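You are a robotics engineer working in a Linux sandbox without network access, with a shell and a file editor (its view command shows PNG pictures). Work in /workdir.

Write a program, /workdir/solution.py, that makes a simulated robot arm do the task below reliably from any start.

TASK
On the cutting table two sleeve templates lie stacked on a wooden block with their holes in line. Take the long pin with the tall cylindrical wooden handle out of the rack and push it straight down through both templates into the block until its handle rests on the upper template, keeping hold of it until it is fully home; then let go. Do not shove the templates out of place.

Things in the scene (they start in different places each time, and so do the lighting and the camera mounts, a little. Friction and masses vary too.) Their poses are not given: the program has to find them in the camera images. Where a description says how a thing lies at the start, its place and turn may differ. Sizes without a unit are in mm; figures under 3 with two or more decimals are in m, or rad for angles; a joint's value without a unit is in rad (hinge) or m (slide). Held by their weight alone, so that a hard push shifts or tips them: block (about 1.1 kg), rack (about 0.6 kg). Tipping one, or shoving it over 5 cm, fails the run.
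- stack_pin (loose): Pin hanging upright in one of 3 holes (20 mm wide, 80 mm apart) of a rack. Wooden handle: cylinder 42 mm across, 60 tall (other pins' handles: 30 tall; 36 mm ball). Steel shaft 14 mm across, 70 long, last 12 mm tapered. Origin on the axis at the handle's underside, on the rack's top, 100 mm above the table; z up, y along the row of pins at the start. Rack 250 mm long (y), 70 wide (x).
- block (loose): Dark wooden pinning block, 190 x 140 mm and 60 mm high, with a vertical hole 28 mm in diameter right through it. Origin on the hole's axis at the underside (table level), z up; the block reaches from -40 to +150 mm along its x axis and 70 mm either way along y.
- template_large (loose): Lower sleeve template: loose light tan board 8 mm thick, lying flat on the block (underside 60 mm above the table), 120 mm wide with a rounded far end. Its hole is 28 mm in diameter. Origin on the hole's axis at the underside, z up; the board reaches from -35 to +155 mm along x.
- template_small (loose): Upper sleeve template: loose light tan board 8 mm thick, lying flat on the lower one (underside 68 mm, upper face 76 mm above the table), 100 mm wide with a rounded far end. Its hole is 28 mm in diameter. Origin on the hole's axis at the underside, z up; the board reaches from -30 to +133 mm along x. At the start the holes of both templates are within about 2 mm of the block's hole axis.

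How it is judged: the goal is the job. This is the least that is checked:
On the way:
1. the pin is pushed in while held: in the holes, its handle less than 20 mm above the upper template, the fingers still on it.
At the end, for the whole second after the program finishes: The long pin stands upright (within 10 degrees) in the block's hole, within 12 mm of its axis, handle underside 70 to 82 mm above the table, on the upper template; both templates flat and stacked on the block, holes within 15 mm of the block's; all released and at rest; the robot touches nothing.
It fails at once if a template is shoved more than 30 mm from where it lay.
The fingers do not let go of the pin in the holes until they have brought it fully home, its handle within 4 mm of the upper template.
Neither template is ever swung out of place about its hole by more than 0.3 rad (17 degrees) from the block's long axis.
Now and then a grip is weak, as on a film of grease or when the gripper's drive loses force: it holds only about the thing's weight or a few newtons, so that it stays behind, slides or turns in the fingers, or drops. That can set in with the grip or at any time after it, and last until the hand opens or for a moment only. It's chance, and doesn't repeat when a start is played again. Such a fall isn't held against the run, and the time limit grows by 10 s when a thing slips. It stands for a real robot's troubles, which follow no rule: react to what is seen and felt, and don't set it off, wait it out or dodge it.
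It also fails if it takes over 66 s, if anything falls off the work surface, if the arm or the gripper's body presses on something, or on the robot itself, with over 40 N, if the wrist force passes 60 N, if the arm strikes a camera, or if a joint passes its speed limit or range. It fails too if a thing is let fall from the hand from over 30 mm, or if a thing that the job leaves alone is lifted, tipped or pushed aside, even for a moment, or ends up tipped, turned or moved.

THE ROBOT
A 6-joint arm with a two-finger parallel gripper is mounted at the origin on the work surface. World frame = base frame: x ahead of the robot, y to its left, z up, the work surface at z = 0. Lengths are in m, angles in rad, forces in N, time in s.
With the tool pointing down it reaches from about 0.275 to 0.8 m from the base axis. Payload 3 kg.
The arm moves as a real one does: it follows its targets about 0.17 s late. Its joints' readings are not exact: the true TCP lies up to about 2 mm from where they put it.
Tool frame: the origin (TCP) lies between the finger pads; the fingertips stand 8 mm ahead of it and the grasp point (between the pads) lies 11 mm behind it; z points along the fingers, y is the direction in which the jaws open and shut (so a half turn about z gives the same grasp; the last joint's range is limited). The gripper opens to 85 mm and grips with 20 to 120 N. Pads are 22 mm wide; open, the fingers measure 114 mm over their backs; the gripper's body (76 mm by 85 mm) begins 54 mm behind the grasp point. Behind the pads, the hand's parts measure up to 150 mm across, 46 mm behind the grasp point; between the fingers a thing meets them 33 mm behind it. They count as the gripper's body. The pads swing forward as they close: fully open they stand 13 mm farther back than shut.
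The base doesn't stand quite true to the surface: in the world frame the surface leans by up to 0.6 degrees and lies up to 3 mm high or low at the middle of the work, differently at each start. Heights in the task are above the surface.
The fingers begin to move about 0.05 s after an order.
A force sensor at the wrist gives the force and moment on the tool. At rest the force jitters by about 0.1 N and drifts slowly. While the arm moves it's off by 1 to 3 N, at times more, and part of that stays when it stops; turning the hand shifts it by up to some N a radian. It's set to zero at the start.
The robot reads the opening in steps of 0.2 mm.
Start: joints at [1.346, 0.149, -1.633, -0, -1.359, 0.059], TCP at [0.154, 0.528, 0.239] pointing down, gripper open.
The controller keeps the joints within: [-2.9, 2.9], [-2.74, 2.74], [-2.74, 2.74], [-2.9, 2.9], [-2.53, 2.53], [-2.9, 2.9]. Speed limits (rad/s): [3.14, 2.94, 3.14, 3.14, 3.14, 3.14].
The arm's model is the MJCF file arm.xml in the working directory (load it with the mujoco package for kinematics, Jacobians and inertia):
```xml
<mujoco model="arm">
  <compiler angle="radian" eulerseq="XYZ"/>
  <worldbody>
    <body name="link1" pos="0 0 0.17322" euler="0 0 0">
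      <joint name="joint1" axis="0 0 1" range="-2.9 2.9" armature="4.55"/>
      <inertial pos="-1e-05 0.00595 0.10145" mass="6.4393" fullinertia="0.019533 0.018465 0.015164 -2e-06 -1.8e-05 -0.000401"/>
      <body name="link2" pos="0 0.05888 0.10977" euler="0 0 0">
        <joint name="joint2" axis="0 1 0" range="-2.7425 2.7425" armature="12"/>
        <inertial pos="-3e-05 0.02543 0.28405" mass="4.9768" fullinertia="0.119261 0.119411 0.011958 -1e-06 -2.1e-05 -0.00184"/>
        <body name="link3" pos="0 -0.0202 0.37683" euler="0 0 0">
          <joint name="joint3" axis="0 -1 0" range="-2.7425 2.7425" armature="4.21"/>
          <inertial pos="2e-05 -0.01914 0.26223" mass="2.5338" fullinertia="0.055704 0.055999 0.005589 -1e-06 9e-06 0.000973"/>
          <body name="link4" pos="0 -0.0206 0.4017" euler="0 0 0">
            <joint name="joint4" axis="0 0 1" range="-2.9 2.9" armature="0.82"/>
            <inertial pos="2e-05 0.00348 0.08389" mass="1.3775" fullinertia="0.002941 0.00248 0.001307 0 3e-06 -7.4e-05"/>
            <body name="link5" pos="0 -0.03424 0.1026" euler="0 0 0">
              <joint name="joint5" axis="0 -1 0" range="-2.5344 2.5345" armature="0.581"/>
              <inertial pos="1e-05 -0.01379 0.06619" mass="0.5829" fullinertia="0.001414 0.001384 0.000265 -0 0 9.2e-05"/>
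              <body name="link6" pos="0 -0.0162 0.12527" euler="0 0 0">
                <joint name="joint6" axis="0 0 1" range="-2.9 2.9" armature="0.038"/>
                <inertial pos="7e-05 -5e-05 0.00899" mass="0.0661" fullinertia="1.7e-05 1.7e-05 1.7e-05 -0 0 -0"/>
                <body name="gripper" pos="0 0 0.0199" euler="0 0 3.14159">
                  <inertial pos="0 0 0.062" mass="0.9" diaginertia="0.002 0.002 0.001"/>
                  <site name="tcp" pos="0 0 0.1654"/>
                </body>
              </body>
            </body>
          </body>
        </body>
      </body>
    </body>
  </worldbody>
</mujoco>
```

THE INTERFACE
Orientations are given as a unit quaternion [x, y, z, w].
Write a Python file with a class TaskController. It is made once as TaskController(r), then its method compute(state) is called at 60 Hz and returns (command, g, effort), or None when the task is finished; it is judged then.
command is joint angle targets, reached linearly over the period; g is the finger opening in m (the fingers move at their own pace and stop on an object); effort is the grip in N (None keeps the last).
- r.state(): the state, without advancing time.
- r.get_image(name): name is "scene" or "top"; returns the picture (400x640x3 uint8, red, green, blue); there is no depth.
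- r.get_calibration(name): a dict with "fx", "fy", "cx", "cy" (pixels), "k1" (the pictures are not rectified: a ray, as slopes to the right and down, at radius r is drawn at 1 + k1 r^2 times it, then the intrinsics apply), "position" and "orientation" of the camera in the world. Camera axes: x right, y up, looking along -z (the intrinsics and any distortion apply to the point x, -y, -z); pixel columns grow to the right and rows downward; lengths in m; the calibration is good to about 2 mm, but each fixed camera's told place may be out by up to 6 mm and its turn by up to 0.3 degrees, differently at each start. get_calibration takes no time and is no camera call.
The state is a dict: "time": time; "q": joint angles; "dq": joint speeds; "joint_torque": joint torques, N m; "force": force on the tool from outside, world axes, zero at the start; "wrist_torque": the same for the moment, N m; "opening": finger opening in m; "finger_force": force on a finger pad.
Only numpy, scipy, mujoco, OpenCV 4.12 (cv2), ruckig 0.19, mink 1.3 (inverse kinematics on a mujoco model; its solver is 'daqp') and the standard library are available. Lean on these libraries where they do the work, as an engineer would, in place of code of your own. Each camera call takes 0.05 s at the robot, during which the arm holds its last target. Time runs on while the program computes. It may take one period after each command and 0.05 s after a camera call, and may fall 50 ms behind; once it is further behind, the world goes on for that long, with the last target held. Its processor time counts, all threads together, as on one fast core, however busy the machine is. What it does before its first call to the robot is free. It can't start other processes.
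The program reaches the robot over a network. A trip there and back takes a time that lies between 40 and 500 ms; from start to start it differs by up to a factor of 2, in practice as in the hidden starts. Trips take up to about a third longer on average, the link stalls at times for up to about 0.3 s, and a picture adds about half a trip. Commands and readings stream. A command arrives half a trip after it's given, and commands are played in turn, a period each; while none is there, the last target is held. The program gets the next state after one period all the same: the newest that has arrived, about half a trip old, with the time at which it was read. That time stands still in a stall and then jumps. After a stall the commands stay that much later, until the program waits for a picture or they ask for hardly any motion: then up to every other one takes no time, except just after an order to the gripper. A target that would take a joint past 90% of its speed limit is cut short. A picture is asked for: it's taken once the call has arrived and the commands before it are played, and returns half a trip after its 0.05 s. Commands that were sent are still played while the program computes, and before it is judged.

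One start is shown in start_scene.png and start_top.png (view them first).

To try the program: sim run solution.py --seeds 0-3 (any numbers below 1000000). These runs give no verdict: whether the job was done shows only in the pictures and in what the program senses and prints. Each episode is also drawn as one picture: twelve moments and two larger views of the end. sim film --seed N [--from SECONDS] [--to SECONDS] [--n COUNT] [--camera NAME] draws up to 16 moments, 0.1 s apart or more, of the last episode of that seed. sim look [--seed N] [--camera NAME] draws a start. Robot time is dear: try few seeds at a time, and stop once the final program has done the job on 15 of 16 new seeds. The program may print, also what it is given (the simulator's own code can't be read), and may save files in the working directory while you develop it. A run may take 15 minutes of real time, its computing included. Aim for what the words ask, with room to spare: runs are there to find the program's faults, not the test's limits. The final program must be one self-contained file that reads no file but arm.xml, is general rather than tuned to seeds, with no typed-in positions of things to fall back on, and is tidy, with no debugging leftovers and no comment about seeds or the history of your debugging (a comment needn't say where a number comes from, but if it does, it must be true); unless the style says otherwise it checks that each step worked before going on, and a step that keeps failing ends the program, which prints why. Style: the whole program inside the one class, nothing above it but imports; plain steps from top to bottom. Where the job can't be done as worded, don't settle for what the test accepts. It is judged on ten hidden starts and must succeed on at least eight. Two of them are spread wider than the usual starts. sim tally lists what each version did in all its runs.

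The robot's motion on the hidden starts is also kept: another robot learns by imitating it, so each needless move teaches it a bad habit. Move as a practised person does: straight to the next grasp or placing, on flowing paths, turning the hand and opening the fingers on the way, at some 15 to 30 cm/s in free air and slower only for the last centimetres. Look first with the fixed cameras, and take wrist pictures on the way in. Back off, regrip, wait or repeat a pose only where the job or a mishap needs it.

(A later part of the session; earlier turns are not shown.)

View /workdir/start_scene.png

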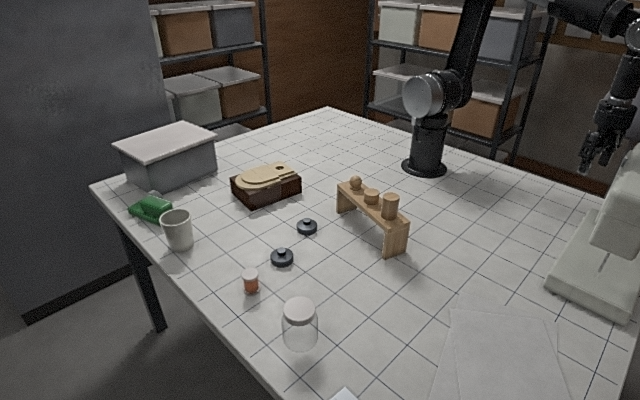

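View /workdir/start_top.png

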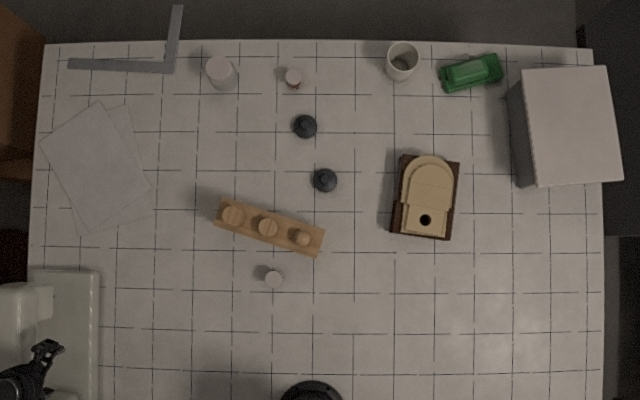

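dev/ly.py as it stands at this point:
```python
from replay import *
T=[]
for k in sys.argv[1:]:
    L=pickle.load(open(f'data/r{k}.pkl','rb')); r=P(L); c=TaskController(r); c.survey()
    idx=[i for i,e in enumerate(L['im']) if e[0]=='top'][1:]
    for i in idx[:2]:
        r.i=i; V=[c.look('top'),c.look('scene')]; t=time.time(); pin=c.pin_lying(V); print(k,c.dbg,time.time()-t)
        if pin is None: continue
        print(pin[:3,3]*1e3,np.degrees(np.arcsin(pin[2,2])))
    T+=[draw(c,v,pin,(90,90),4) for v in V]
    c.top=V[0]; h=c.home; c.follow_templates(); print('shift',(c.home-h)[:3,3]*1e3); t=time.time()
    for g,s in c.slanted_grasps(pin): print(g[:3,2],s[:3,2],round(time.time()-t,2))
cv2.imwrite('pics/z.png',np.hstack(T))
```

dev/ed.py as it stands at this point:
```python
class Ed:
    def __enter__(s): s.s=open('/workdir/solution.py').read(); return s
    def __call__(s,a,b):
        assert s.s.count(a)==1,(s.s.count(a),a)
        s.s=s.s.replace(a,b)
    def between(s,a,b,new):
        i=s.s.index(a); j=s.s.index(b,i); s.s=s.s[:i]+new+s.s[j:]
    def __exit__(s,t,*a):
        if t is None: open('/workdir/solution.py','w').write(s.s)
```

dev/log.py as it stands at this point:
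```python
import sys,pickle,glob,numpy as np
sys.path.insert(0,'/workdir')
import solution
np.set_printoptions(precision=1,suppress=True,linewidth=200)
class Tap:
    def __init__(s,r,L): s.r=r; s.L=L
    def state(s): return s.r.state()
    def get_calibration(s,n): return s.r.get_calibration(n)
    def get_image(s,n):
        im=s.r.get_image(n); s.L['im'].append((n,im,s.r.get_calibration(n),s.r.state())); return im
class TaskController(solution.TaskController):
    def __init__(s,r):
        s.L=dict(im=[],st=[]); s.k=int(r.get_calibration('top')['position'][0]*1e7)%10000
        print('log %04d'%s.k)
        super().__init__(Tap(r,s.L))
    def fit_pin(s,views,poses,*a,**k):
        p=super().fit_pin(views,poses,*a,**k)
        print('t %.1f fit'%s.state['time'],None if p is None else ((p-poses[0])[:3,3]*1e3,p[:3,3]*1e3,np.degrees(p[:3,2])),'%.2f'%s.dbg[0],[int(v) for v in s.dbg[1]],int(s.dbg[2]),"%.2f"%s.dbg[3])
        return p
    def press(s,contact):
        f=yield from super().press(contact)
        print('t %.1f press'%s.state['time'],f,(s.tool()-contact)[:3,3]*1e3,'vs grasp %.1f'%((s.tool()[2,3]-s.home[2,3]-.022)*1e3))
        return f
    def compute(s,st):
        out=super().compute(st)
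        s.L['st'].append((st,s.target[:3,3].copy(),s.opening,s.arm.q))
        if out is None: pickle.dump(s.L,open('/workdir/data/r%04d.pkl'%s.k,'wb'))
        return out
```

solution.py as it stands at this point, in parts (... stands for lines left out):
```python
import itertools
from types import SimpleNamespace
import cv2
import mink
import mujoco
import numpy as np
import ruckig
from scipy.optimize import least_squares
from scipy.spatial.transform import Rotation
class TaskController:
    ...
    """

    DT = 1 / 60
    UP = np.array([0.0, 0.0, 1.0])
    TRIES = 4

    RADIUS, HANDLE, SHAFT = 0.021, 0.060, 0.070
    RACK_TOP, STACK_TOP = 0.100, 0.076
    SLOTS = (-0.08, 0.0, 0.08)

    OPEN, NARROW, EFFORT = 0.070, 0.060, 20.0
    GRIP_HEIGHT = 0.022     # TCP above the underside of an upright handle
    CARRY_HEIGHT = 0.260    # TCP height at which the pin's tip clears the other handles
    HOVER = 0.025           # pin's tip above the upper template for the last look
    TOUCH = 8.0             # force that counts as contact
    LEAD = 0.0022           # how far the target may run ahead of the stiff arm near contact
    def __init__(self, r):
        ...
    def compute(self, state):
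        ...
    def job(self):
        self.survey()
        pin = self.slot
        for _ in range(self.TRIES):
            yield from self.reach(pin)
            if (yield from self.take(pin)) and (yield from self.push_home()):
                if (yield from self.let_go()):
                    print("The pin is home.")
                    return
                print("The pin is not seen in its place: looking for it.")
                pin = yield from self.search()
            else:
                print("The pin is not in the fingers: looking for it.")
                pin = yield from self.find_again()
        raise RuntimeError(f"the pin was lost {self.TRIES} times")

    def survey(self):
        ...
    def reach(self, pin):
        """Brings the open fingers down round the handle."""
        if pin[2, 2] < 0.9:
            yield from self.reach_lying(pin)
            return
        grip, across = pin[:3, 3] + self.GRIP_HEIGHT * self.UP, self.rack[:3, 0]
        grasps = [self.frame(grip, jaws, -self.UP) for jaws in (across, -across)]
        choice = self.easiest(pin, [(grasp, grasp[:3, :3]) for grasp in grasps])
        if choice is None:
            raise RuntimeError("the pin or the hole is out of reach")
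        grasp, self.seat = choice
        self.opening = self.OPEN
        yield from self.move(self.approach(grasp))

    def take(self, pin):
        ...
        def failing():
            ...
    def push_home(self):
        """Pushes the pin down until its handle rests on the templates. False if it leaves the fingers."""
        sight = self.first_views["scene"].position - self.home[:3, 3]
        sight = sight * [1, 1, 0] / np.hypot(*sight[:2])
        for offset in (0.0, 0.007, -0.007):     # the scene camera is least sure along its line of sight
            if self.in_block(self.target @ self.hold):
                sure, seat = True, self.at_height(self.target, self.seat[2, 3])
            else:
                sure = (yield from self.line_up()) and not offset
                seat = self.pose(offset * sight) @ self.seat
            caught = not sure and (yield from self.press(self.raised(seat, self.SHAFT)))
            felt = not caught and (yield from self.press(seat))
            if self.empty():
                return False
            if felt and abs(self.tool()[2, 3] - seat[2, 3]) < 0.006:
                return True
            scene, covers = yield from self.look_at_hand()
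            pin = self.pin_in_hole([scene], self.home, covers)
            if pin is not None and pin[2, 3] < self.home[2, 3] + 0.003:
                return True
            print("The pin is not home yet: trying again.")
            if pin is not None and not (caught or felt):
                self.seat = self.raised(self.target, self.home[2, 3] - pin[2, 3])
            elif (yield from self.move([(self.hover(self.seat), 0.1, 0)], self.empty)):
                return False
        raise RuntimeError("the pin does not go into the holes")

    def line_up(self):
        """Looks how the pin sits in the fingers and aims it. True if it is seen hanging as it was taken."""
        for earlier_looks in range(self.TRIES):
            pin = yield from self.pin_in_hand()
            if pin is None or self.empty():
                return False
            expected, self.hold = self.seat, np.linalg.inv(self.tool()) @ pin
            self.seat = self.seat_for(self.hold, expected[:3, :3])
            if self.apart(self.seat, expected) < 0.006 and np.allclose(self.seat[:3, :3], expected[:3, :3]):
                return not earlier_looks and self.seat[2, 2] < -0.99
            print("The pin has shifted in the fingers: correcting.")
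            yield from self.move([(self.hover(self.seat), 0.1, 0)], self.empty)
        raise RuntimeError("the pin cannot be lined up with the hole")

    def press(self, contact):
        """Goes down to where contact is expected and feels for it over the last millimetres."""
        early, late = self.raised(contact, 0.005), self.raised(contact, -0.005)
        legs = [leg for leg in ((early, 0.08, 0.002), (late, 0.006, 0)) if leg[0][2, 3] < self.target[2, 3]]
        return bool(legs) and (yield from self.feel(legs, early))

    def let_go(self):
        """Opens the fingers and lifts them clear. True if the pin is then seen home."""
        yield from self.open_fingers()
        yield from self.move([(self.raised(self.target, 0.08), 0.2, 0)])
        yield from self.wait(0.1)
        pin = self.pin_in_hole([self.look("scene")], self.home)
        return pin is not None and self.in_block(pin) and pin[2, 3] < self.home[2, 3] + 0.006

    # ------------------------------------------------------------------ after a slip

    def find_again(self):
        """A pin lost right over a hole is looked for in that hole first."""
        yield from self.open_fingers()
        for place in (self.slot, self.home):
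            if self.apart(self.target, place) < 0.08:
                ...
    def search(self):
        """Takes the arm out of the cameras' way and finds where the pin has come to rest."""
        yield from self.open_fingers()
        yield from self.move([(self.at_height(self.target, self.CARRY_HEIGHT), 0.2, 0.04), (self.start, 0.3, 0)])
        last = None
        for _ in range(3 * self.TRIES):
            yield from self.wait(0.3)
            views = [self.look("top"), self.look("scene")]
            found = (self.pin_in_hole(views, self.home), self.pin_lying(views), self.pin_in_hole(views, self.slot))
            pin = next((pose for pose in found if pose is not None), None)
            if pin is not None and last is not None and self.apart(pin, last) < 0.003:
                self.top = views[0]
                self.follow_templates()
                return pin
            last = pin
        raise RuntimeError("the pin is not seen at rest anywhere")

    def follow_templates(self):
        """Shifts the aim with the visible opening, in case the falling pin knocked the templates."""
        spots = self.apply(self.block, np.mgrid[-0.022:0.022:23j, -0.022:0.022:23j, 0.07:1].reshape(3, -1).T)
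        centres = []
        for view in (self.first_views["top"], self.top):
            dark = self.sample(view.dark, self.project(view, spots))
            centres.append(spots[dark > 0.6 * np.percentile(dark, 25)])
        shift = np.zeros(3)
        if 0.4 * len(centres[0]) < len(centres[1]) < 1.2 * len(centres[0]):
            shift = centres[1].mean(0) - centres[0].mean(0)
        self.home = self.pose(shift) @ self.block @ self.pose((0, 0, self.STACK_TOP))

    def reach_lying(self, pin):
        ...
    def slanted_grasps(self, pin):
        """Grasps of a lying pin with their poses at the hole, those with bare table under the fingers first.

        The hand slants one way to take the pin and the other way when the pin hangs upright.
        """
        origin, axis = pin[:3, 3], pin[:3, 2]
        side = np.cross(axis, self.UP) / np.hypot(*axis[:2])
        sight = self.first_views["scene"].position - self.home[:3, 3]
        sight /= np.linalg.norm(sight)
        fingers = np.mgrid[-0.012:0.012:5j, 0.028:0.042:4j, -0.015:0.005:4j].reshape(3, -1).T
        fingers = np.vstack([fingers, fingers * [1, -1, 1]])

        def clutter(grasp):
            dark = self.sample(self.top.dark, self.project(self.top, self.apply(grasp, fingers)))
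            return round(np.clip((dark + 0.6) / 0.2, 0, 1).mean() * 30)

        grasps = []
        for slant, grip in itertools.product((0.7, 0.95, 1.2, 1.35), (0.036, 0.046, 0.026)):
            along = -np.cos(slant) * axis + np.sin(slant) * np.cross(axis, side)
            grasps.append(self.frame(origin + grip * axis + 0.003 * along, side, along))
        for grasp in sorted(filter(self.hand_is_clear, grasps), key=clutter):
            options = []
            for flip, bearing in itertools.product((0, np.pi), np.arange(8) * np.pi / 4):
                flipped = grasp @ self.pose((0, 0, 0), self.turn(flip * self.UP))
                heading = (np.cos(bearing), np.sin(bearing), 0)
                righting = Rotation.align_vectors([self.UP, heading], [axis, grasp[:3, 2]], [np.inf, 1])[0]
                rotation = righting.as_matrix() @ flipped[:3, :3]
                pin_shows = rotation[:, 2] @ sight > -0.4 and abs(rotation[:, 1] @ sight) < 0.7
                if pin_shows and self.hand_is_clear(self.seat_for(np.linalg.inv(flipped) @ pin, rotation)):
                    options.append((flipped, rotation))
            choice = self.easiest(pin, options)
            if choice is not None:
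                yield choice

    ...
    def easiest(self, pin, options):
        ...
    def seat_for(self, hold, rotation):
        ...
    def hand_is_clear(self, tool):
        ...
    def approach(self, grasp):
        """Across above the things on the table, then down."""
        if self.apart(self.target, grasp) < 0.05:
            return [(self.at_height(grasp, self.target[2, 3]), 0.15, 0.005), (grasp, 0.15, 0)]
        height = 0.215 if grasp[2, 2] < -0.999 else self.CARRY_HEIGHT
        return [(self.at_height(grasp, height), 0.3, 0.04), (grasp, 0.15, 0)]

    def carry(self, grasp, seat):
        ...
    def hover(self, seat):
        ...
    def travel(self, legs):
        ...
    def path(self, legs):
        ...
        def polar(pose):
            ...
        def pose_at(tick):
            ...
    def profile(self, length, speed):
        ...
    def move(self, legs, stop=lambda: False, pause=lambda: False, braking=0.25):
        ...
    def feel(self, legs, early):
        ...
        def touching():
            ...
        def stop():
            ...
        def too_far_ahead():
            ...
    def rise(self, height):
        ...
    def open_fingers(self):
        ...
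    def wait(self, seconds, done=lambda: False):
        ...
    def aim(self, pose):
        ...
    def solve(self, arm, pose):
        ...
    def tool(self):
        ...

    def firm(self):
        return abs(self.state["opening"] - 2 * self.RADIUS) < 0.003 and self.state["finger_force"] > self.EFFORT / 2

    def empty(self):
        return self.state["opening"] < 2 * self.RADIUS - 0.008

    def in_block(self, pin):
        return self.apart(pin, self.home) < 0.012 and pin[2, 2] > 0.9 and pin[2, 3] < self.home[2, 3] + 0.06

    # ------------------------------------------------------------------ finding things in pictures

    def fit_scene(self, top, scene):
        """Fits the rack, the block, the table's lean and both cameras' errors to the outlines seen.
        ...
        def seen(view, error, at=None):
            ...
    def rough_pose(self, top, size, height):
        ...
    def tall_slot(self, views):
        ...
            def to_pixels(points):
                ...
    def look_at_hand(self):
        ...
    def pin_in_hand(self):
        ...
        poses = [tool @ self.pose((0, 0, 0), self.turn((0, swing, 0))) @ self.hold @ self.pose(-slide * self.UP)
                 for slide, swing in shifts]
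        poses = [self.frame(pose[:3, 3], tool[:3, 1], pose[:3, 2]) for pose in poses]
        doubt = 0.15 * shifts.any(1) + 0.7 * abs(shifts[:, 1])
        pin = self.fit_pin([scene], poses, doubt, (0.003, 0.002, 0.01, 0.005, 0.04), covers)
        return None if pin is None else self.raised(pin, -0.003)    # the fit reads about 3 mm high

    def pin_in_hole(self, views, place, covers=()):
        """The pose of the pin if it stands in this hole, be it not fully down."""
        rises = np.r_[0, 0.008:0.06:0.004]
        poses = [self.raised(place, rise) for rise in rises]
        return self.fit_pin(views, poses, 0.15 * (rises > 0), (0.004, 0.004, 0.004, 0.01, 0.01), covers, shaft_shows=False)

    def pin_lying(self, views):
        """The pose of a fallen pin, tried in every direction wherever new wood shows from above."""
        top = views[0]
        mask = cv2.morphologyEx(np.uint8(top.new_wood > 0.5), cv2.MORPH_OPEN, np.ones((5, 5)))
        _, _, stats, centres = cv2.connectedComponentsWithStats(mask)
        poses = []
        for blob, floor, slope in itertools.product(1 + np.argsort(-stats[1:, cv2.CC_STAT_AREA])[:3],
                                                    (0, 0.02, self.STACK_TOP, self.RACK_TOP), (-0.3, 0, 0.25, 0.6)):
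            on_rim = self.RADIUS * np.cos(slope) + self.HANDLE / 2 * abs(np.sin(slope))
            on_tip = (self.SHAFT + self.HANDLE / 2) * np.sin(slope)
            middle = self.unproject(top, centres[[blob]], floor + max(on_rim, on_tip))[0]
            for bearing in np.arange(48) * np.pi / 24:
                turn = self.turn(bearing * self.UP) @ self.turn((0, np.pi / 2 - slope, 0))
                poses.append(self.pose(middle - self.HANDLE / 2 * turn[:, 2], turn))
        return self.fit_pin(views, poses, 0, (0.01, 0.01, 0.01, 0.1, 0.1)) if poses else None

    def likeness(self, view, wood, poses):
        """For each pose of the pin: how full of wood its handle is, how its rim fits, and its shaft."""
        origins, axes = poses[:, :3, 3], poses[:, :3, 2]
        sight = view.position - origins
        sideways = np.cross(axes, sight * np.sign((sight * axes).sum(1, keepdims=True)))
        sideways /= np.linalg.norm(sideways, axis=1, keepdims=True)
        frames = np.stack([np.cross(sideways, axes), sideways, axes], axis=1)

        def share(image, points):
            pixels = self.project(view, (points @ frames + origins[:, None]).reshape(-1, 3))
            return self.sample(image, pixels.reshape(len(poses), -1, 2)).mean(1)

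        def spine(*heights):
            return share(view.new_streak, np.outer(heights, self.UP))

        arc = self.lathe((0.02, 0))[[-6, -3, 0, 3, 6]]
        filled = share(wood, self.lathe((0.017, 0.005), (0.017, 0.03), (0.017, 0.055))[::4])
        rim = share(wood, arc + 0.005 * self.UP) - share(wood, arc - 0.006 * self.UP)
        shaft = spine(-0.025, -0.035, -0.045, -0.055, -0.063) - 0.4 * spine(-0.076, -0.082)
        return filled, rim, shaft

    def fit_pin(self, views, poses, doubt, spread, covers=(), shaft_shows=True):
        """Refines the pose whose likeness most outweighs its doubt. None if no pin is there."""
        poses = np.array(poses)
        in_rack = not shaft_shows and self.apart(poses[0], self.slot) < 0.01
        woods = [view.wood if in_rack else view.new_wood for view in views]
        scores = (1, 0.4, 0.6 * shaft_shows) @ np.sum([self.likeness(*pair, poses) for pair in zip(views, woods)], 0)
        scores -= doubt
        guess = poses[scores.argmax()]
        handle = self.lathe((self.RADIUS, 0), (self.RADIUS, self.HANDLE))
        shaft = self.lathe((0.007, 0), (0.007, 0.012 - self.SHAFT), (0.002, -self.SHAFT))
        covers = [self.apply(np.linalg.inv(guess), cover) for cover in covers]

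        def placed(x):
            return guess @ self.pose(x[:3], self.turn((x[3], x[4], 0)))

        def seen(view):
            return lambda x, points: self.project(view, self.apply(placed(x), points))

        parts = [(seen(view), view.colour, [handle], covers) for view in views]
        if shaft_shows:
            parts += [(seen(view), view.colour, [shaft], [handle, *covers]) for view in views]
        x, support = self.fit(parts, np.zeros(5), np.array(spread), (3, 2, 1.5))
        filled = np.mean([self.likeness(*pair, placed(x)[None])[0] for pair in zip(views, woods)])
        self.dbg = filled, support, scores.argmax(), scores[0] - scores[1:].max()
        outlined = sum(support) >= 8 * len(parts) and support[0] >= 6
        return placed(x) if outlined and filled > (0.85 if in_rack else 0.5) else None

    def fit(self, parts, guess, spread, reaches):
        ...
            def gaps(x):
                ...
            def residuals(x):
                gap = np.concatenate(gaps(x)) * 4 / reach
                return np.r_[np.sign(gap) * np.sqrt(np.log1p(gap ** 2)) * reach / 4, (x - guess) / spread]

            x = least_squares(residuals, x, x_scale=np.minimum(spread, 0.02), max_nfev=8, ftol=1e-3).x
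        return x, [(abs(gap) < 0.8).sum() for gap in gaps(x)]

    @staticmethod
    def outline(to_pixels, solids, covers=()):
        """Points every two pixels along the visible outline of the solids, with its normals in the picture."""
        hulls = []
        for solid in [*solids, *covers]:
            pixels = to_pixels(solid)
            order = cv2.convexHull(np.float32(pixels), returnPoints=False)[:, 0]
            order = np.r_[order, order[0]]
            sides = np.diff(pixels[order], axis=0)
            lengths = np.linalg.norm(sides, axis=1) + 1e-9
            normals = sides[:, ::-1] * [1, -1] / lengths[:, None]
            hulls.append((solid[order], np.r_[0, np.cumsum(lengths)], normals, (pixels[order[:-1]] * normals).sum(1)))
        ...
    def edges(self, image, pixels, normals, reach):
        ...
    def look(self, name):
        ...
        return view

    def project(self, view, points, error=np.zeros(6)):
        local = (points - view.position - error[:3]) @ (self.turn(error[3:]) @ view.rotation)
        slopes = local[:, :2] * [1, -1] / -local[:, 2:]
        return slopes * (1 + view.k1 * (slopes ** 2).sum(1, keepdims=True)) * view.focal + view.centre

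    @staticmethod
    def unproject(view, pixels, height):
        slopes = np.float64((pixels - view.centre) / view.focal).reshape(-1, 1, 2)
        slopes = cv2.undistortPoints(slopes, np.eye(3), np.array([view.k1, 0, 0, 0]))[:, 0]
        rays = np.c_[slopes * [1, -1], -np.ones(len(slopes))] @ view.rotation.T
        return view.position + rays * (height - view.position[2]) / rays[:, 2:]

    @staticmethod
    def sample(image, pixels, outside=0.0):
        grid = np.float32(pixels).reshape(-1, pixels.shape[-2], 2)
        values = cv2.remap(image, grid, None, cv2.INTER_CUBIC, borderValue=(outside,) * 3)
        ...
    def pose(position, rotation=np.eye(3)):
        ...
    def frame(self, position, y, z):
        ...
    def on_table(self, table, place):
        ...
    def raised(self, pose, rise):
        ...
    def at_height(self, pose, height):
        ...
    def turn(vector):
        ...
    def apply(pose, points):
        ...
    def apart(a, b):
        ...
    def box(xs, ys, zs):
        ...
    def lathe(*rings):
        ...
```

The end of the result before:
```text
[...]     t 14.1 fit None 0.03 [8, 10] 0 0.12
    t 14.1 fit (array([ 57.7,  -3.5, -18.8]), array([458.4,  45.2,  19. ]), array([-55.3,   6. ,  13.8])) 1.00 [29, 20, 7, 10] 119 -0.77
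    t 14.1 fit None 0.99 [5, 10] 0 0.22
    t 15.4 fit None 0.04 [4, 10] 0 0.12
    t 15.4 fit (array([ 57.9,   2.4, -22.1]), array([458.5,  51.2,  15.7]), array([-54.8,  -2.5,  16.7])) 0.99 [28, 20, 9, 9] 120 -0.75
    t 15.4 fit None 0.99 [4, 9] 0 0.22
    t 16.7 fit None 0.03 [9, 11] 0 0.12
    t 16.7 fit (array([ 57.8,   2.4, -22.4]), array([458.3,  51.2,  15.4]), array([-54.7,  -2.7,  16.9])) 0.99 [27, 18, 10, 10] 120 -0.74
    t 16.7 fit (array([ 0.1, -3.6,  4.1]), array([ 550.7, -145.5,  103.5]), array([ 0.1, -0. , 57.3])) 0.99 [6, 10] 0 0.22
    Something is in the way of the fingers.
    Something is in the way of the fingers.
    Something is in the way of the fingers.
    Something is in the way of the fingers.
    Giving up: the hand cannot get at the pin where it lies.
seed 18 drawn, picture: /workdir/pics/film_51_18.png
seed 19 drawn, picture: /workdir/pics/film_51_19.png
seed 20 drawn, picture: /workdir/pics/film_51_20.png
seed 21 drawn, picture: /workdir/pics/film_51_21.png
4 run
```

```bash
cd /workdir; python - <<'E'
import cv2,numpy as np
T=[]
for k in ('47_12','47_13','51_18','51_19','51_20','51_21'):
    im=cv2.imread(f'pics/film_{k}.png')[675:]
    T.append(np.hstack([im[30:330,120:520],im[100:400,720:1120]]))
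cv2.imwrite('pics/z.png',cv2.resize(np.vstack([np.hstack(T[i:i+2]) for i in (0,2,4)]),None,fx=1.25,fy=1.25))
E
sim film --seed 12 --from 28 --to 53.6 --n 16; python dev/ly.py 1310 9401 7640 6381 >/dev/null 2>&1; cp pics/z.png pics/ly.png;  python - <<'E'
import cv2,numpy as np
T=[]
for k in ('47_12','47_13','51_18','51_19','51_20','51_21'):
    im=cv2.imread(f'pics/film_{k}.png')[675:]
    T.append(np.hstack([im[30:330,120:520],im[100:400,720:1120]]))
cv2.imwrite('pics/z.png',cv2.resize(np.vstack([np.hstack(T[i:i+2]) for i in (0,2,4)]),None,fx=1.25,fy=1.25))
im=cv2.imread('pics/ly.png'); w=im.shape[1]//2; cv2.imwrite('pics/ly.png',np.vstack([im[:,:w],im[:,w:]]))
E
ls -t pics | head -4
```

View /workdir/pics/z.png

View /workdir/pics/ly.png

View /workdir/pics/film_47_12.png

```text
picture: /workdir/pics/part_1_12.png
ly.png
z.png
part_1_12.png
film_51_21.png
```

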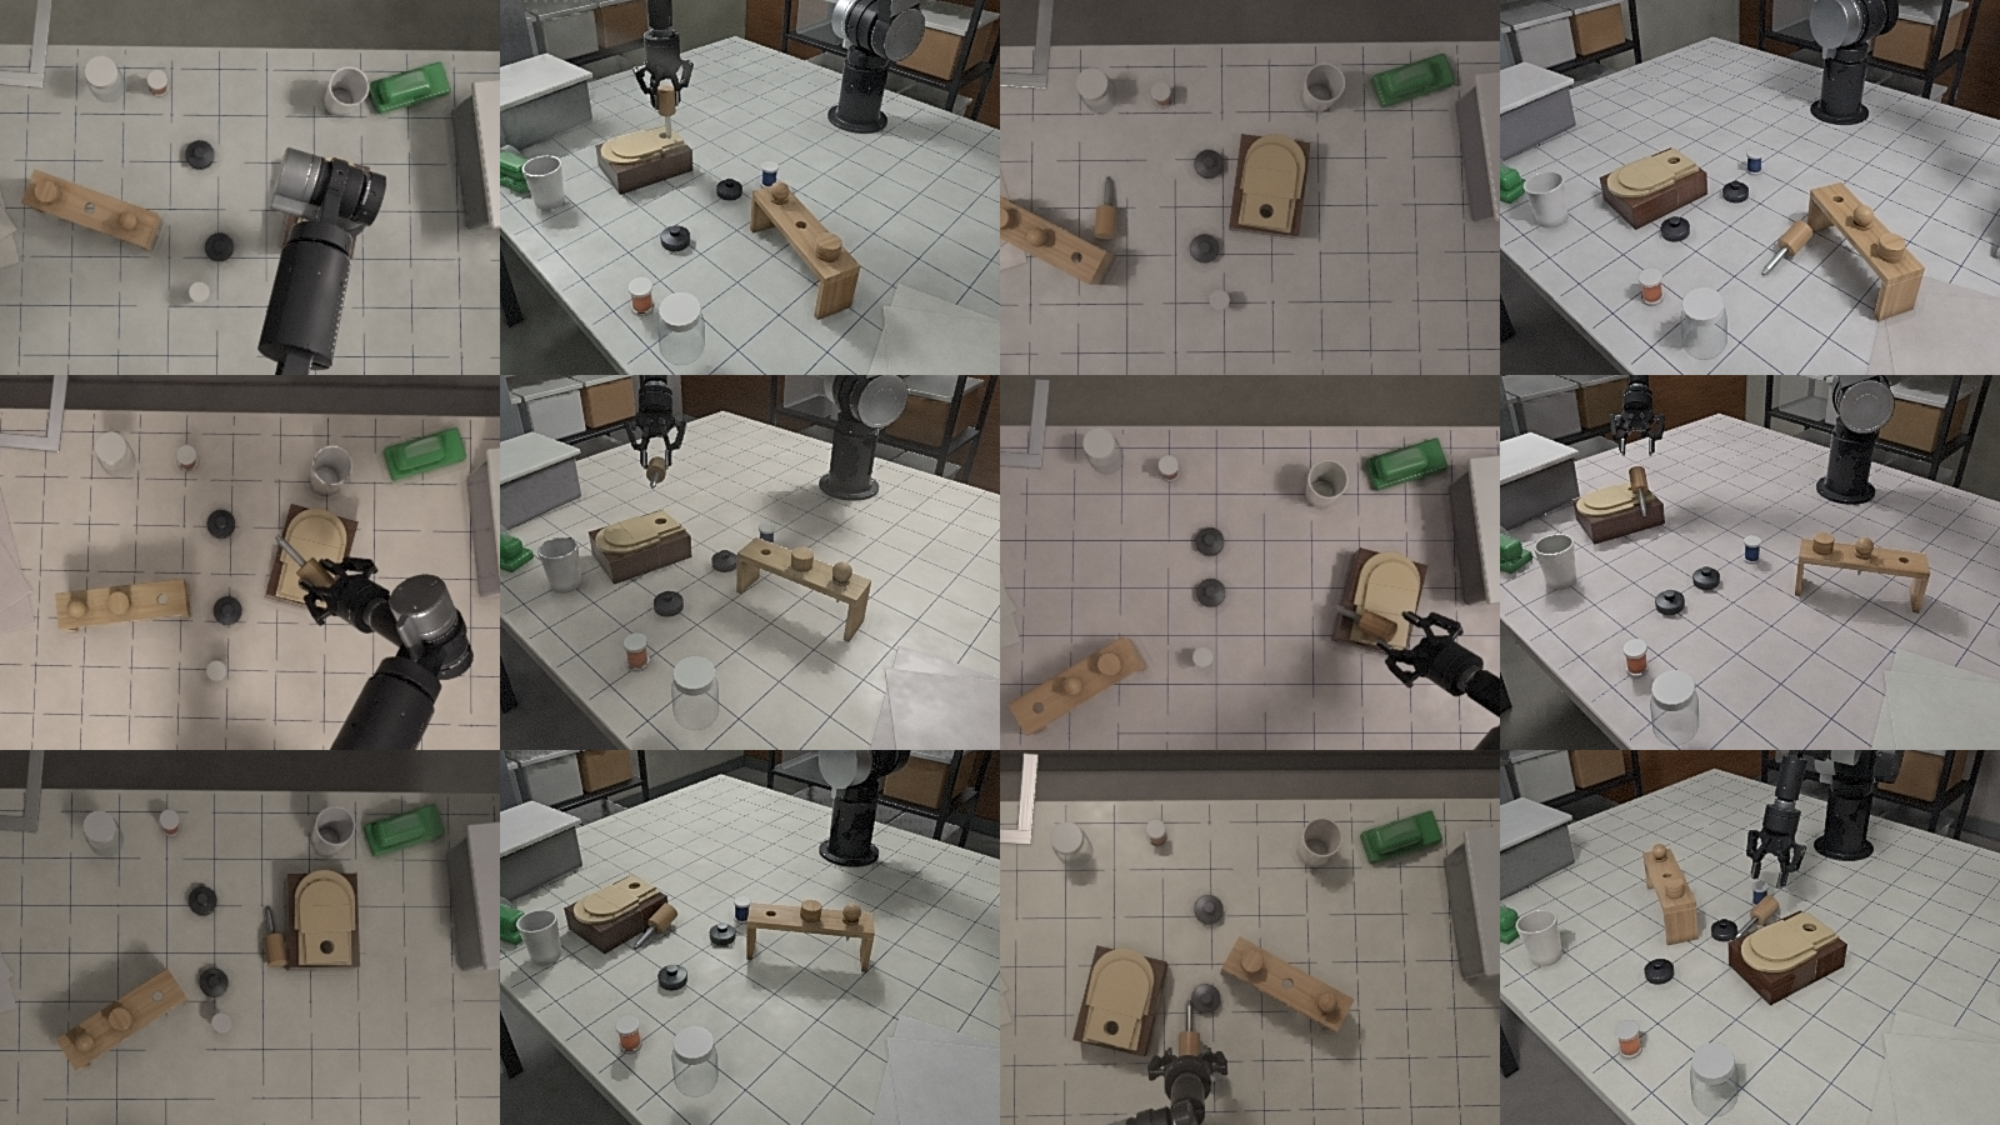

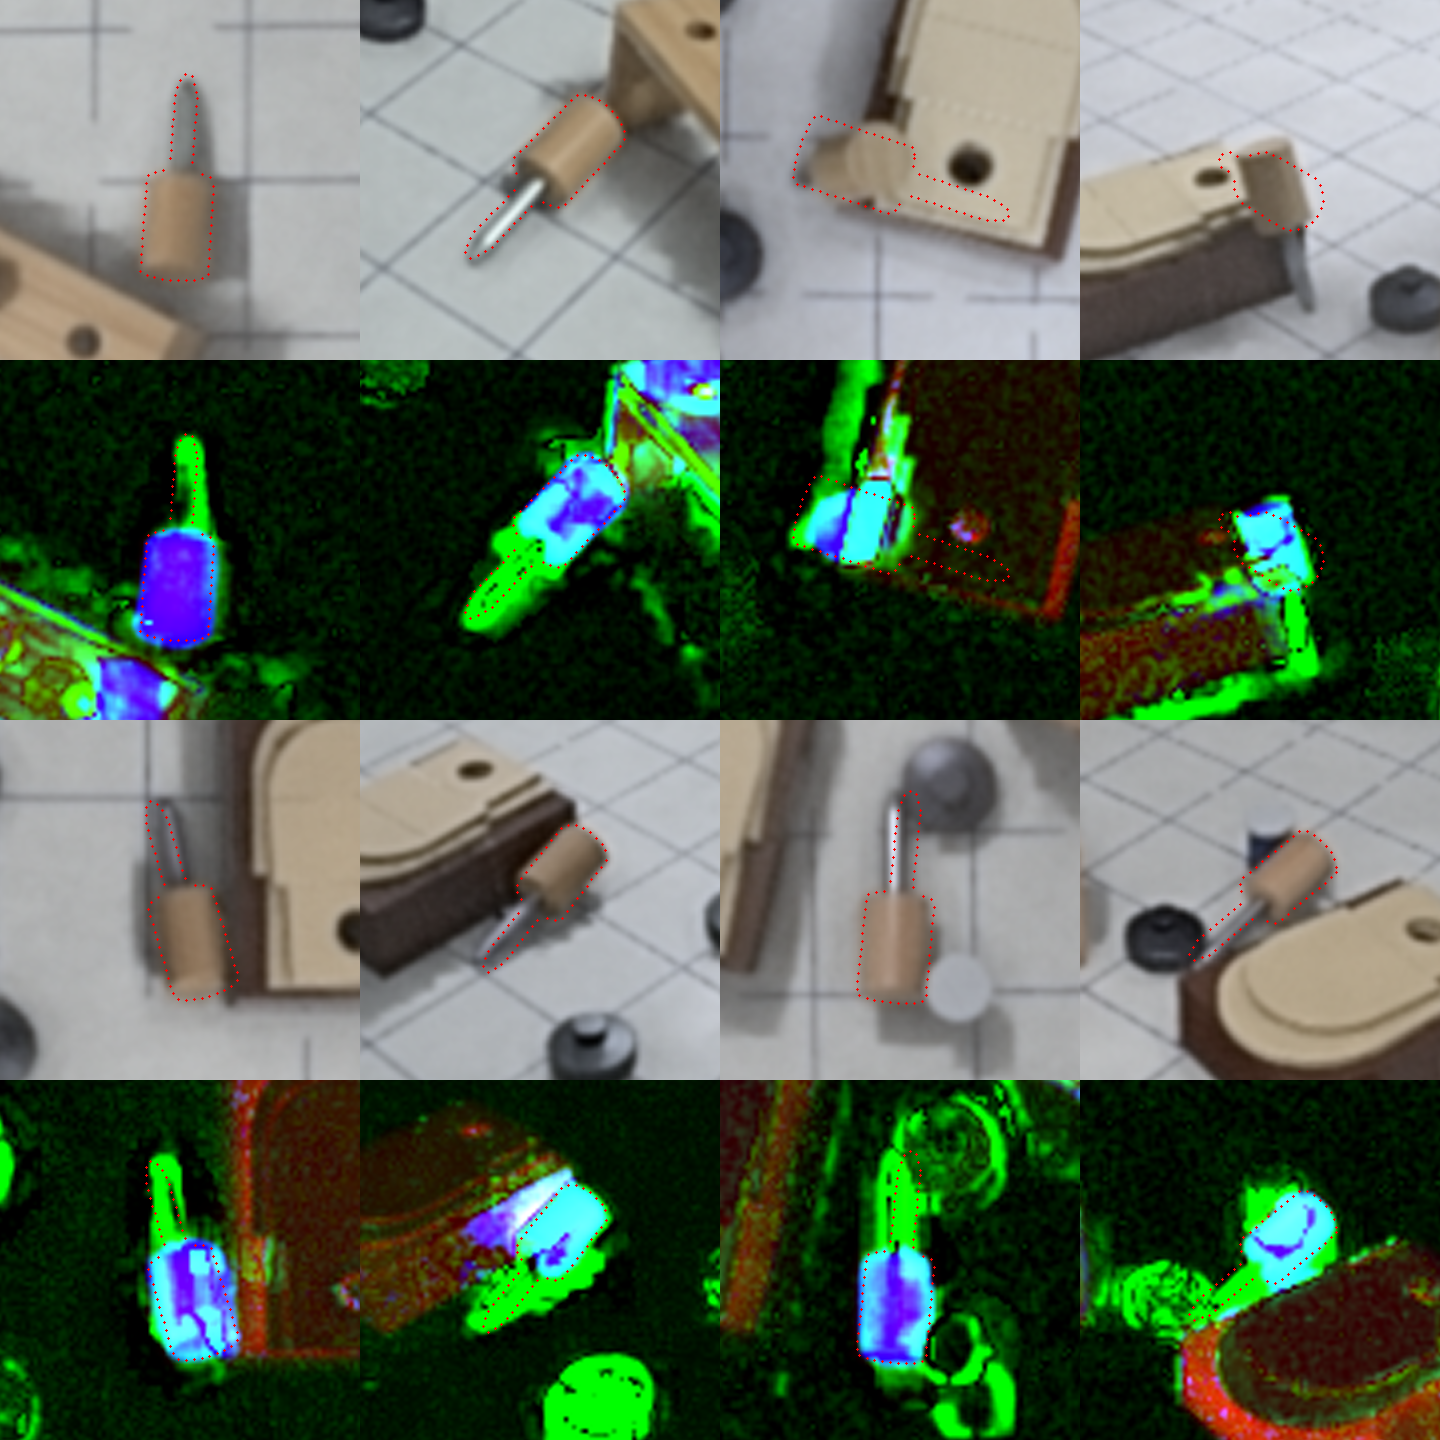

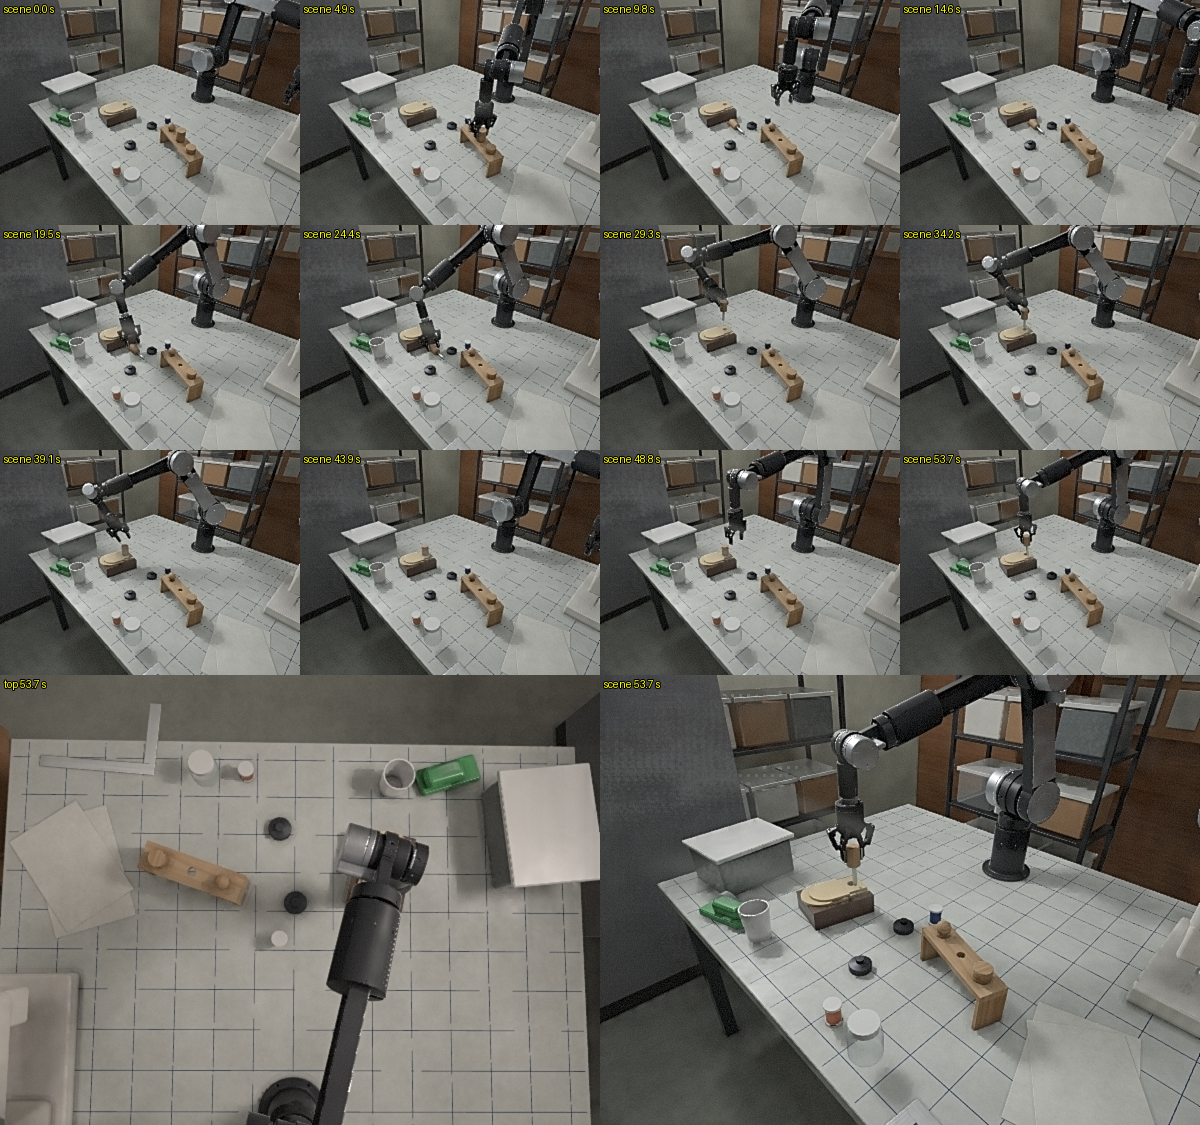

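```bash
cd /workdir; python - <<'E'
import sys; sys.path.insert(0,'dev')
from ed import Ed
with Ed() as e:
    e.between("            if (yield from self.take(pin)) and","        raise RuntimeError(f\"the pin was lost",'''            if not ((yield from self.take(pin)) and (yield from self.push_home())):
                print("The pin is not in the fingers: looking for it.")
                pin = yield from self.find_again()
                continue
            pin = yield from self.let_go()
            if self.in_block(pin):
                print("The pin is home.")
                return
''')
    e.between('''        """Opens the fingers and lifts them clear.''',"    # ------------------------------------------------------------------ after",'''        """Opens the fingers, lifts them clear and returns where the pin is then seen."""
        yield from self.open_fingers()
        yield from self.move([(self.raised(self.target, 0.08), 0.2, 0)])
        yield from self.wait(0.1)
        pin = self.pin_in_hole([self.look("scene")], self.home)
        if pin is not None and self.in_block(pin) and self.points_down(self.target):
            return pin
        print("Taking a look with both cameras.")
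        return (yield from self.search())

''')
    e("and self.seat[2, 2] < -0.99\n","and self.points_down(self.seat)\n")
    e("if grasp[2, 2] < -0.999 else","if self.points_down(grasp) else")
    e('''    def in_block(self, pin):
        return self.apart(pin, self.home) < 0.012 and pin[2, 2] > 0.9 and''','''    @staticmethod
    def points_down(tool):
        return tool[2, 2] < -0.999

    def in_block(self, pin):
        return self.apart(pin, self.home) < 0.012 and pin[2, 2] > 0.99 and''')
    e("        if pin[2, 2] < 0.9:\n","        if pin[2, 2] < 0.99:\n")
    e('''    def pin_in_hole(self, views, place, covers=()):
        """The pose of the pin if it stands in this hole, be it not fully down."""
        rises = np.r_[0, 0.008:0.06:0.004]
''','''    def pin_in_hole(self, views, place, covers=()):
        """The pose of the pin if it stands in this hole. Only in the fingers can it be short of fully down."""
        rises = np.r_[0, 0.008:0.06:0.004] if covers else np.zeros(1)
''')
    e("scores[0] - scores[1:].max()","scores[0] - np.r_[scores[1:], -9].max()")
    e('''                self.top = views[0]
                self.follow_templates()
''','''                self.top = views[0]
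                if self.apart(pin, self.home) > 0.04:
                    self.follow_templates()
''')
    e('''        shift = np.zeros(3)
        if 0.4 * len(centres[0]) < len(centres[1]) < 1.2 * len(centres[0]):
            shift = centres[1].mean(0) - centres[0].mean(0)
        self.home = self.pose(shift) @ self.block @ self.pose((0, 0, self.STACK_TOP))
''','''        if 0.4 * len(centres[0]) < len(centres[1]) < 1.2 * len(centres[0]):
            shift = centres[1].mean(0) - centres[0].mean(0)
            if np.linalg.norm(shift) < 0.01:
                self.home = self.pose(shift) @ self.block @ self.pose((0, 0, self.STACK_TOP))
''')
    e.between("        for slant, grip in itertools.product((0.7","        for grasp in sorted(",'''        for slant, grip in ((0.7, 0.036), (1.2, 0.026), (0.95, 0.046), (1.35, 0.036), (0.95, 0.026),
                            (1.2, 0.046), (1.35, 0.046), (0.35, 0.03), (0.0, 0.03)):
            along = -np.cos(slant) * axis + np.sin(slant) * np.cross(axis, side)
            if along[2] < -0.7:
                grasps.append(self.frame(origin + grip * axis + 0.003 * along, side, along))
        if abs(axis[2]) > 0.7:
            grasps.reverse()
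''')
    e("itertools.product((0, np.pi), np.arange(8) * np.pi / 4)","itertools.product((0, np.pi), np.arange(12) * np.pi / 6)")
    e("[axis, grasp[:3, 2]], [np.inf, 1])","[axis, side], [np.inf, 1])")
    e("abs(rotation[:, 1] @ sight) < 0.7","0.35 < abs(rotation[:, 1] @ sight) < 0.75")
    e.between("        poses = []\n        for blob, floor","    def likeness",'''        poses, doubt = [], []
        for blob, floor, slope in itertools.product(
                1 + np.argsort(-stats[1:, cv2.CC_STAT_AREA])[:3], (0, self.STACK_TOP, self.RACK_TOP),
                (-0.3, 0, self.LYING_SLOPE, 0.5, 0.75, 1.0, 1.25)):
            on_rim = self.RADIUS * np.cos(slope) + self.HANDLE / 2 * abs(np.sin(slope))
            on_tip = (self.SHAFT + self.HANDLE / 2) * np.sin(slope)
            middle = self.unproject(top, centres[[blob]], floor + max(on_rim, on_tip))[0]
            for bearing in np.arange(48) * np.pi / 24:
                turn = self.turn(bearing * self.UP) @ self.turn((0, np.pi / 2 - slope, 0))
                poses.append(self.pose(middle - self.HANDLE / 2 * turn[:, 2], turn))
                doubt.append(0.3 * (slope != self.LYING_SLOPE))
        return self.fit_pin(views, poses, doubt, (0.01, 0.01, 0.01, 0.1, 0.03)) if poses else None

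''')
    e("    RACK_TOP, STACK_TOP =","    LYING_SLOPE = 0.24      # of a pin that rests on its handle's rim and its tip\n    RACK_TOP, STACK_TOP =")
    e("self.press(self.raised(seat, self.SHAFT)))","self.press(self.raised(seat, self.SHAFT), beyond=0.02))")
    e("def press(self, contact):","def press(self, contact, beyond=0.005):")
    e("self.raised(contact, 0.005), self.raised(contact, -0.005)","self.raised(contact, 0.005), self.raised(contact, -beyond)")
E
sed -i 's/def press(s,contact)/def press(s,contact,**k)/; s/super().press(contact)/super().press(contact,**k)/' dev/log.py
python dev/ly.py 1310 9401 7640 6381 7689 9104 | cut -c1-150;  python - <<'E'
import cv2,numpy as np
im=cv2.imread('pics/z.png')[:360]; w=im.shape[1]//3; cv2.imwrite('pics/ly.png',np.vstack([im[:,i*w:i*w+w] for i in range(3)]))
E
```

View /workdir/pics/ly.png

```text
1310 (np.float32(0.9856912), [np.int64(18), np.int64(33), np.int64(14), np.int64(4)], np.int64(119), np.float64(-0.7080299496650695)) 0.17185878753662
[597.91 239.44  21.25] 12.880404675902312
1310 (np.float32(0.9859979), [np.int64(20), np.int64(32), np.int64(16), np.int64(3)], np.int64(119), np.float64(-0.7495974779129027)) 0.16277027130126
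[598.36 239.48  21.57] 12.765783628363288
shift [ 0.09 -0.01 -0.  ]
9401 (np.float32(0.86861813), [np.int64(29), np.int64(32), np.int64(5), np.int64(19)], np.int64(323), np.float64(-2.139496228098869)) 0.14286589622497
[569.32 -72.91  66.71] 70.51986401113025
9401 (np.float32(0.8610446), [np.int64(29), np.int64(31), np.int64(5), np.int64(19)], np.int64(323), np.float64(-2.1218972086906436)) 0.15658712387084
[569.42 -73.01  66.9 ] 70.510269341132
shift [0. 0. 0.]
[-0.03 -0.57 -0.82] [ 0.    0.81 -0.58] 0.12
[-0.   -0.01 -1.  ] [ 0.34 -0.   -0.94] 0.23
[-0.02 -0.35 -0.94] [ 0.    0.64 -0.76] 0.33
[-0.03 -0.57 -0.82] [ 0.    0.81 -0.58] 0.43
7640 (np.float32(0.9868829), [np.int64(19), np.int64(19), np.int64(10), np.int64(7)], np.int64(122), np.float64(-1.2129072874784468)) 0.09103202819824
[ 629.71 -120.12   19.44] 13.699884059962844
7640 (np.float32(0.987358), [np.int64(20), np.int64(19), np.int64(11), np.int64(6)], np.int64(122), np.float64(-1.216038081049919)) 0.2128307819366455
[ 629.52 -120.4    19.39] 13.598336983966012
shift [-0.13 -0.11  0.  ]
6381 (np.float32(0.98751414), [np.int64(21), np.int64(19), np.int64(11), np.int64(7)], np.int64(120), np.float64(-1.0291870892047879)) 0.1500840187072
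[457.88  51.36  16.14] 14.699067857379418
6381 (np.float32(0.99824506), [np.int64(26), np.int64(20), np.int64(7), np.int64(10)], np.int64(119), np.float64(-1.0538995083421465)) 0.1608552932739
[458.42  45.26  18.91] 13.739230525364315
shift [-0.32  0.52  0.  ]
[ 0.59 -0.07 -0.81] [ 0.32  0.56 -0.76] 0.2
[ 0.13 -0.01 -0.99] [ 0.    0.93 -0.36] 0.44
[ 0.37 -0.04 -0.93] [ 0.    0.81 -0.58] 0.68
[-0.02  0.   -1.  ] [ 0.    0.98 -0.22] 0.9
[ 0.37 -0.04 -0.93] [ 0.    0.81 -0.58] 1.14
[ 0.13 -0.01 -0.99] [ 0.    0.93 -0.36] 1.35
[-0.02  0.   -1.  ] [ 0.    0.98 -0.22] 1.57
7689 (np.float32(0.93031156), [np.int64(25), np.int64(20), np.int64(4), np.int64(7)], np.int64(126), np.float64(-1.9662606701254843)) 0.12716984748840
[580.7  -34.69   9.73] 13.472554275750904
7689 (np.float32(0.92857605), [np.int64(22), np.int64(20), np.int64(5), np.int64(6)], np.int64(126), np.float64(-1.983603221178055)) 0.165165424346923
[580.59 -34.22   9.8 ] 13.652973650193967
shift [-0.24  0.16  0.  ]
[ 0.43  0.41 -0.81] [ 0.56  0.32 -0.76] 0.19
[ 0.1   0.09 -0.99] [ 0.    0.93 -0.36] 0.35
[ 0.27  0.26 -0.93] [ 0.7   0.41 -0.58] 0.52
[-0.01 -0.01 -1.  ] [-0.    0.98 -0.22] 0.68
[ 0.27  0.26 -0.93] [ 0.7   0.41 -0.58] 0.83
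[ 0.1   0.09 -0.99] [ 0.    0.93 -0.36] 1.0
[-0.01 -0.01 -1.  ] [-0.    0.98 -0.22] 1.13
9104 (np.float32(1.003392), [np.int64(23), np.int64(19), np.int64(12), np.int64(11)], np.int64(117), np.float64(-1.8166168347001077)) 0.21619367599487
[455.84 -37.73  16.78] 13.168835501230244
9104 (np.float32(1.0042586), [np.int64(27), np.int64(18), np.int64(9), np.int64(11)], np.int64(116), np.float64(-1.7770339727401732)) 0.21890997886657
[455.56 -38.1   16.73] 13.356996053630525
shift [-0.1   0.18  0.  ]
[ 0.52 -0.29 -0.8 ] [ 0.    0.64 -0.76] 0.15
[ 0.12 -0.07 -0.99] [ 0.    0.93 -0.36] 0.25
[ 0.33 -0.18 -0.93] [ 0.    0.81 -0.58] 0.34
[-0.01  0.01 -1.  ] [ 0.    0.98 -0.22] 0.44
[ 0.33 -0.18 -0.93] [ 0.    0.81 -0.58] 0.54
[ 0.12 -0.07 -0.99] [ 0.    0.93 -0.36] 0.63
[-0.01  0.01 -1.  ] [ 0.    0.98 -0.22] 0.72
```

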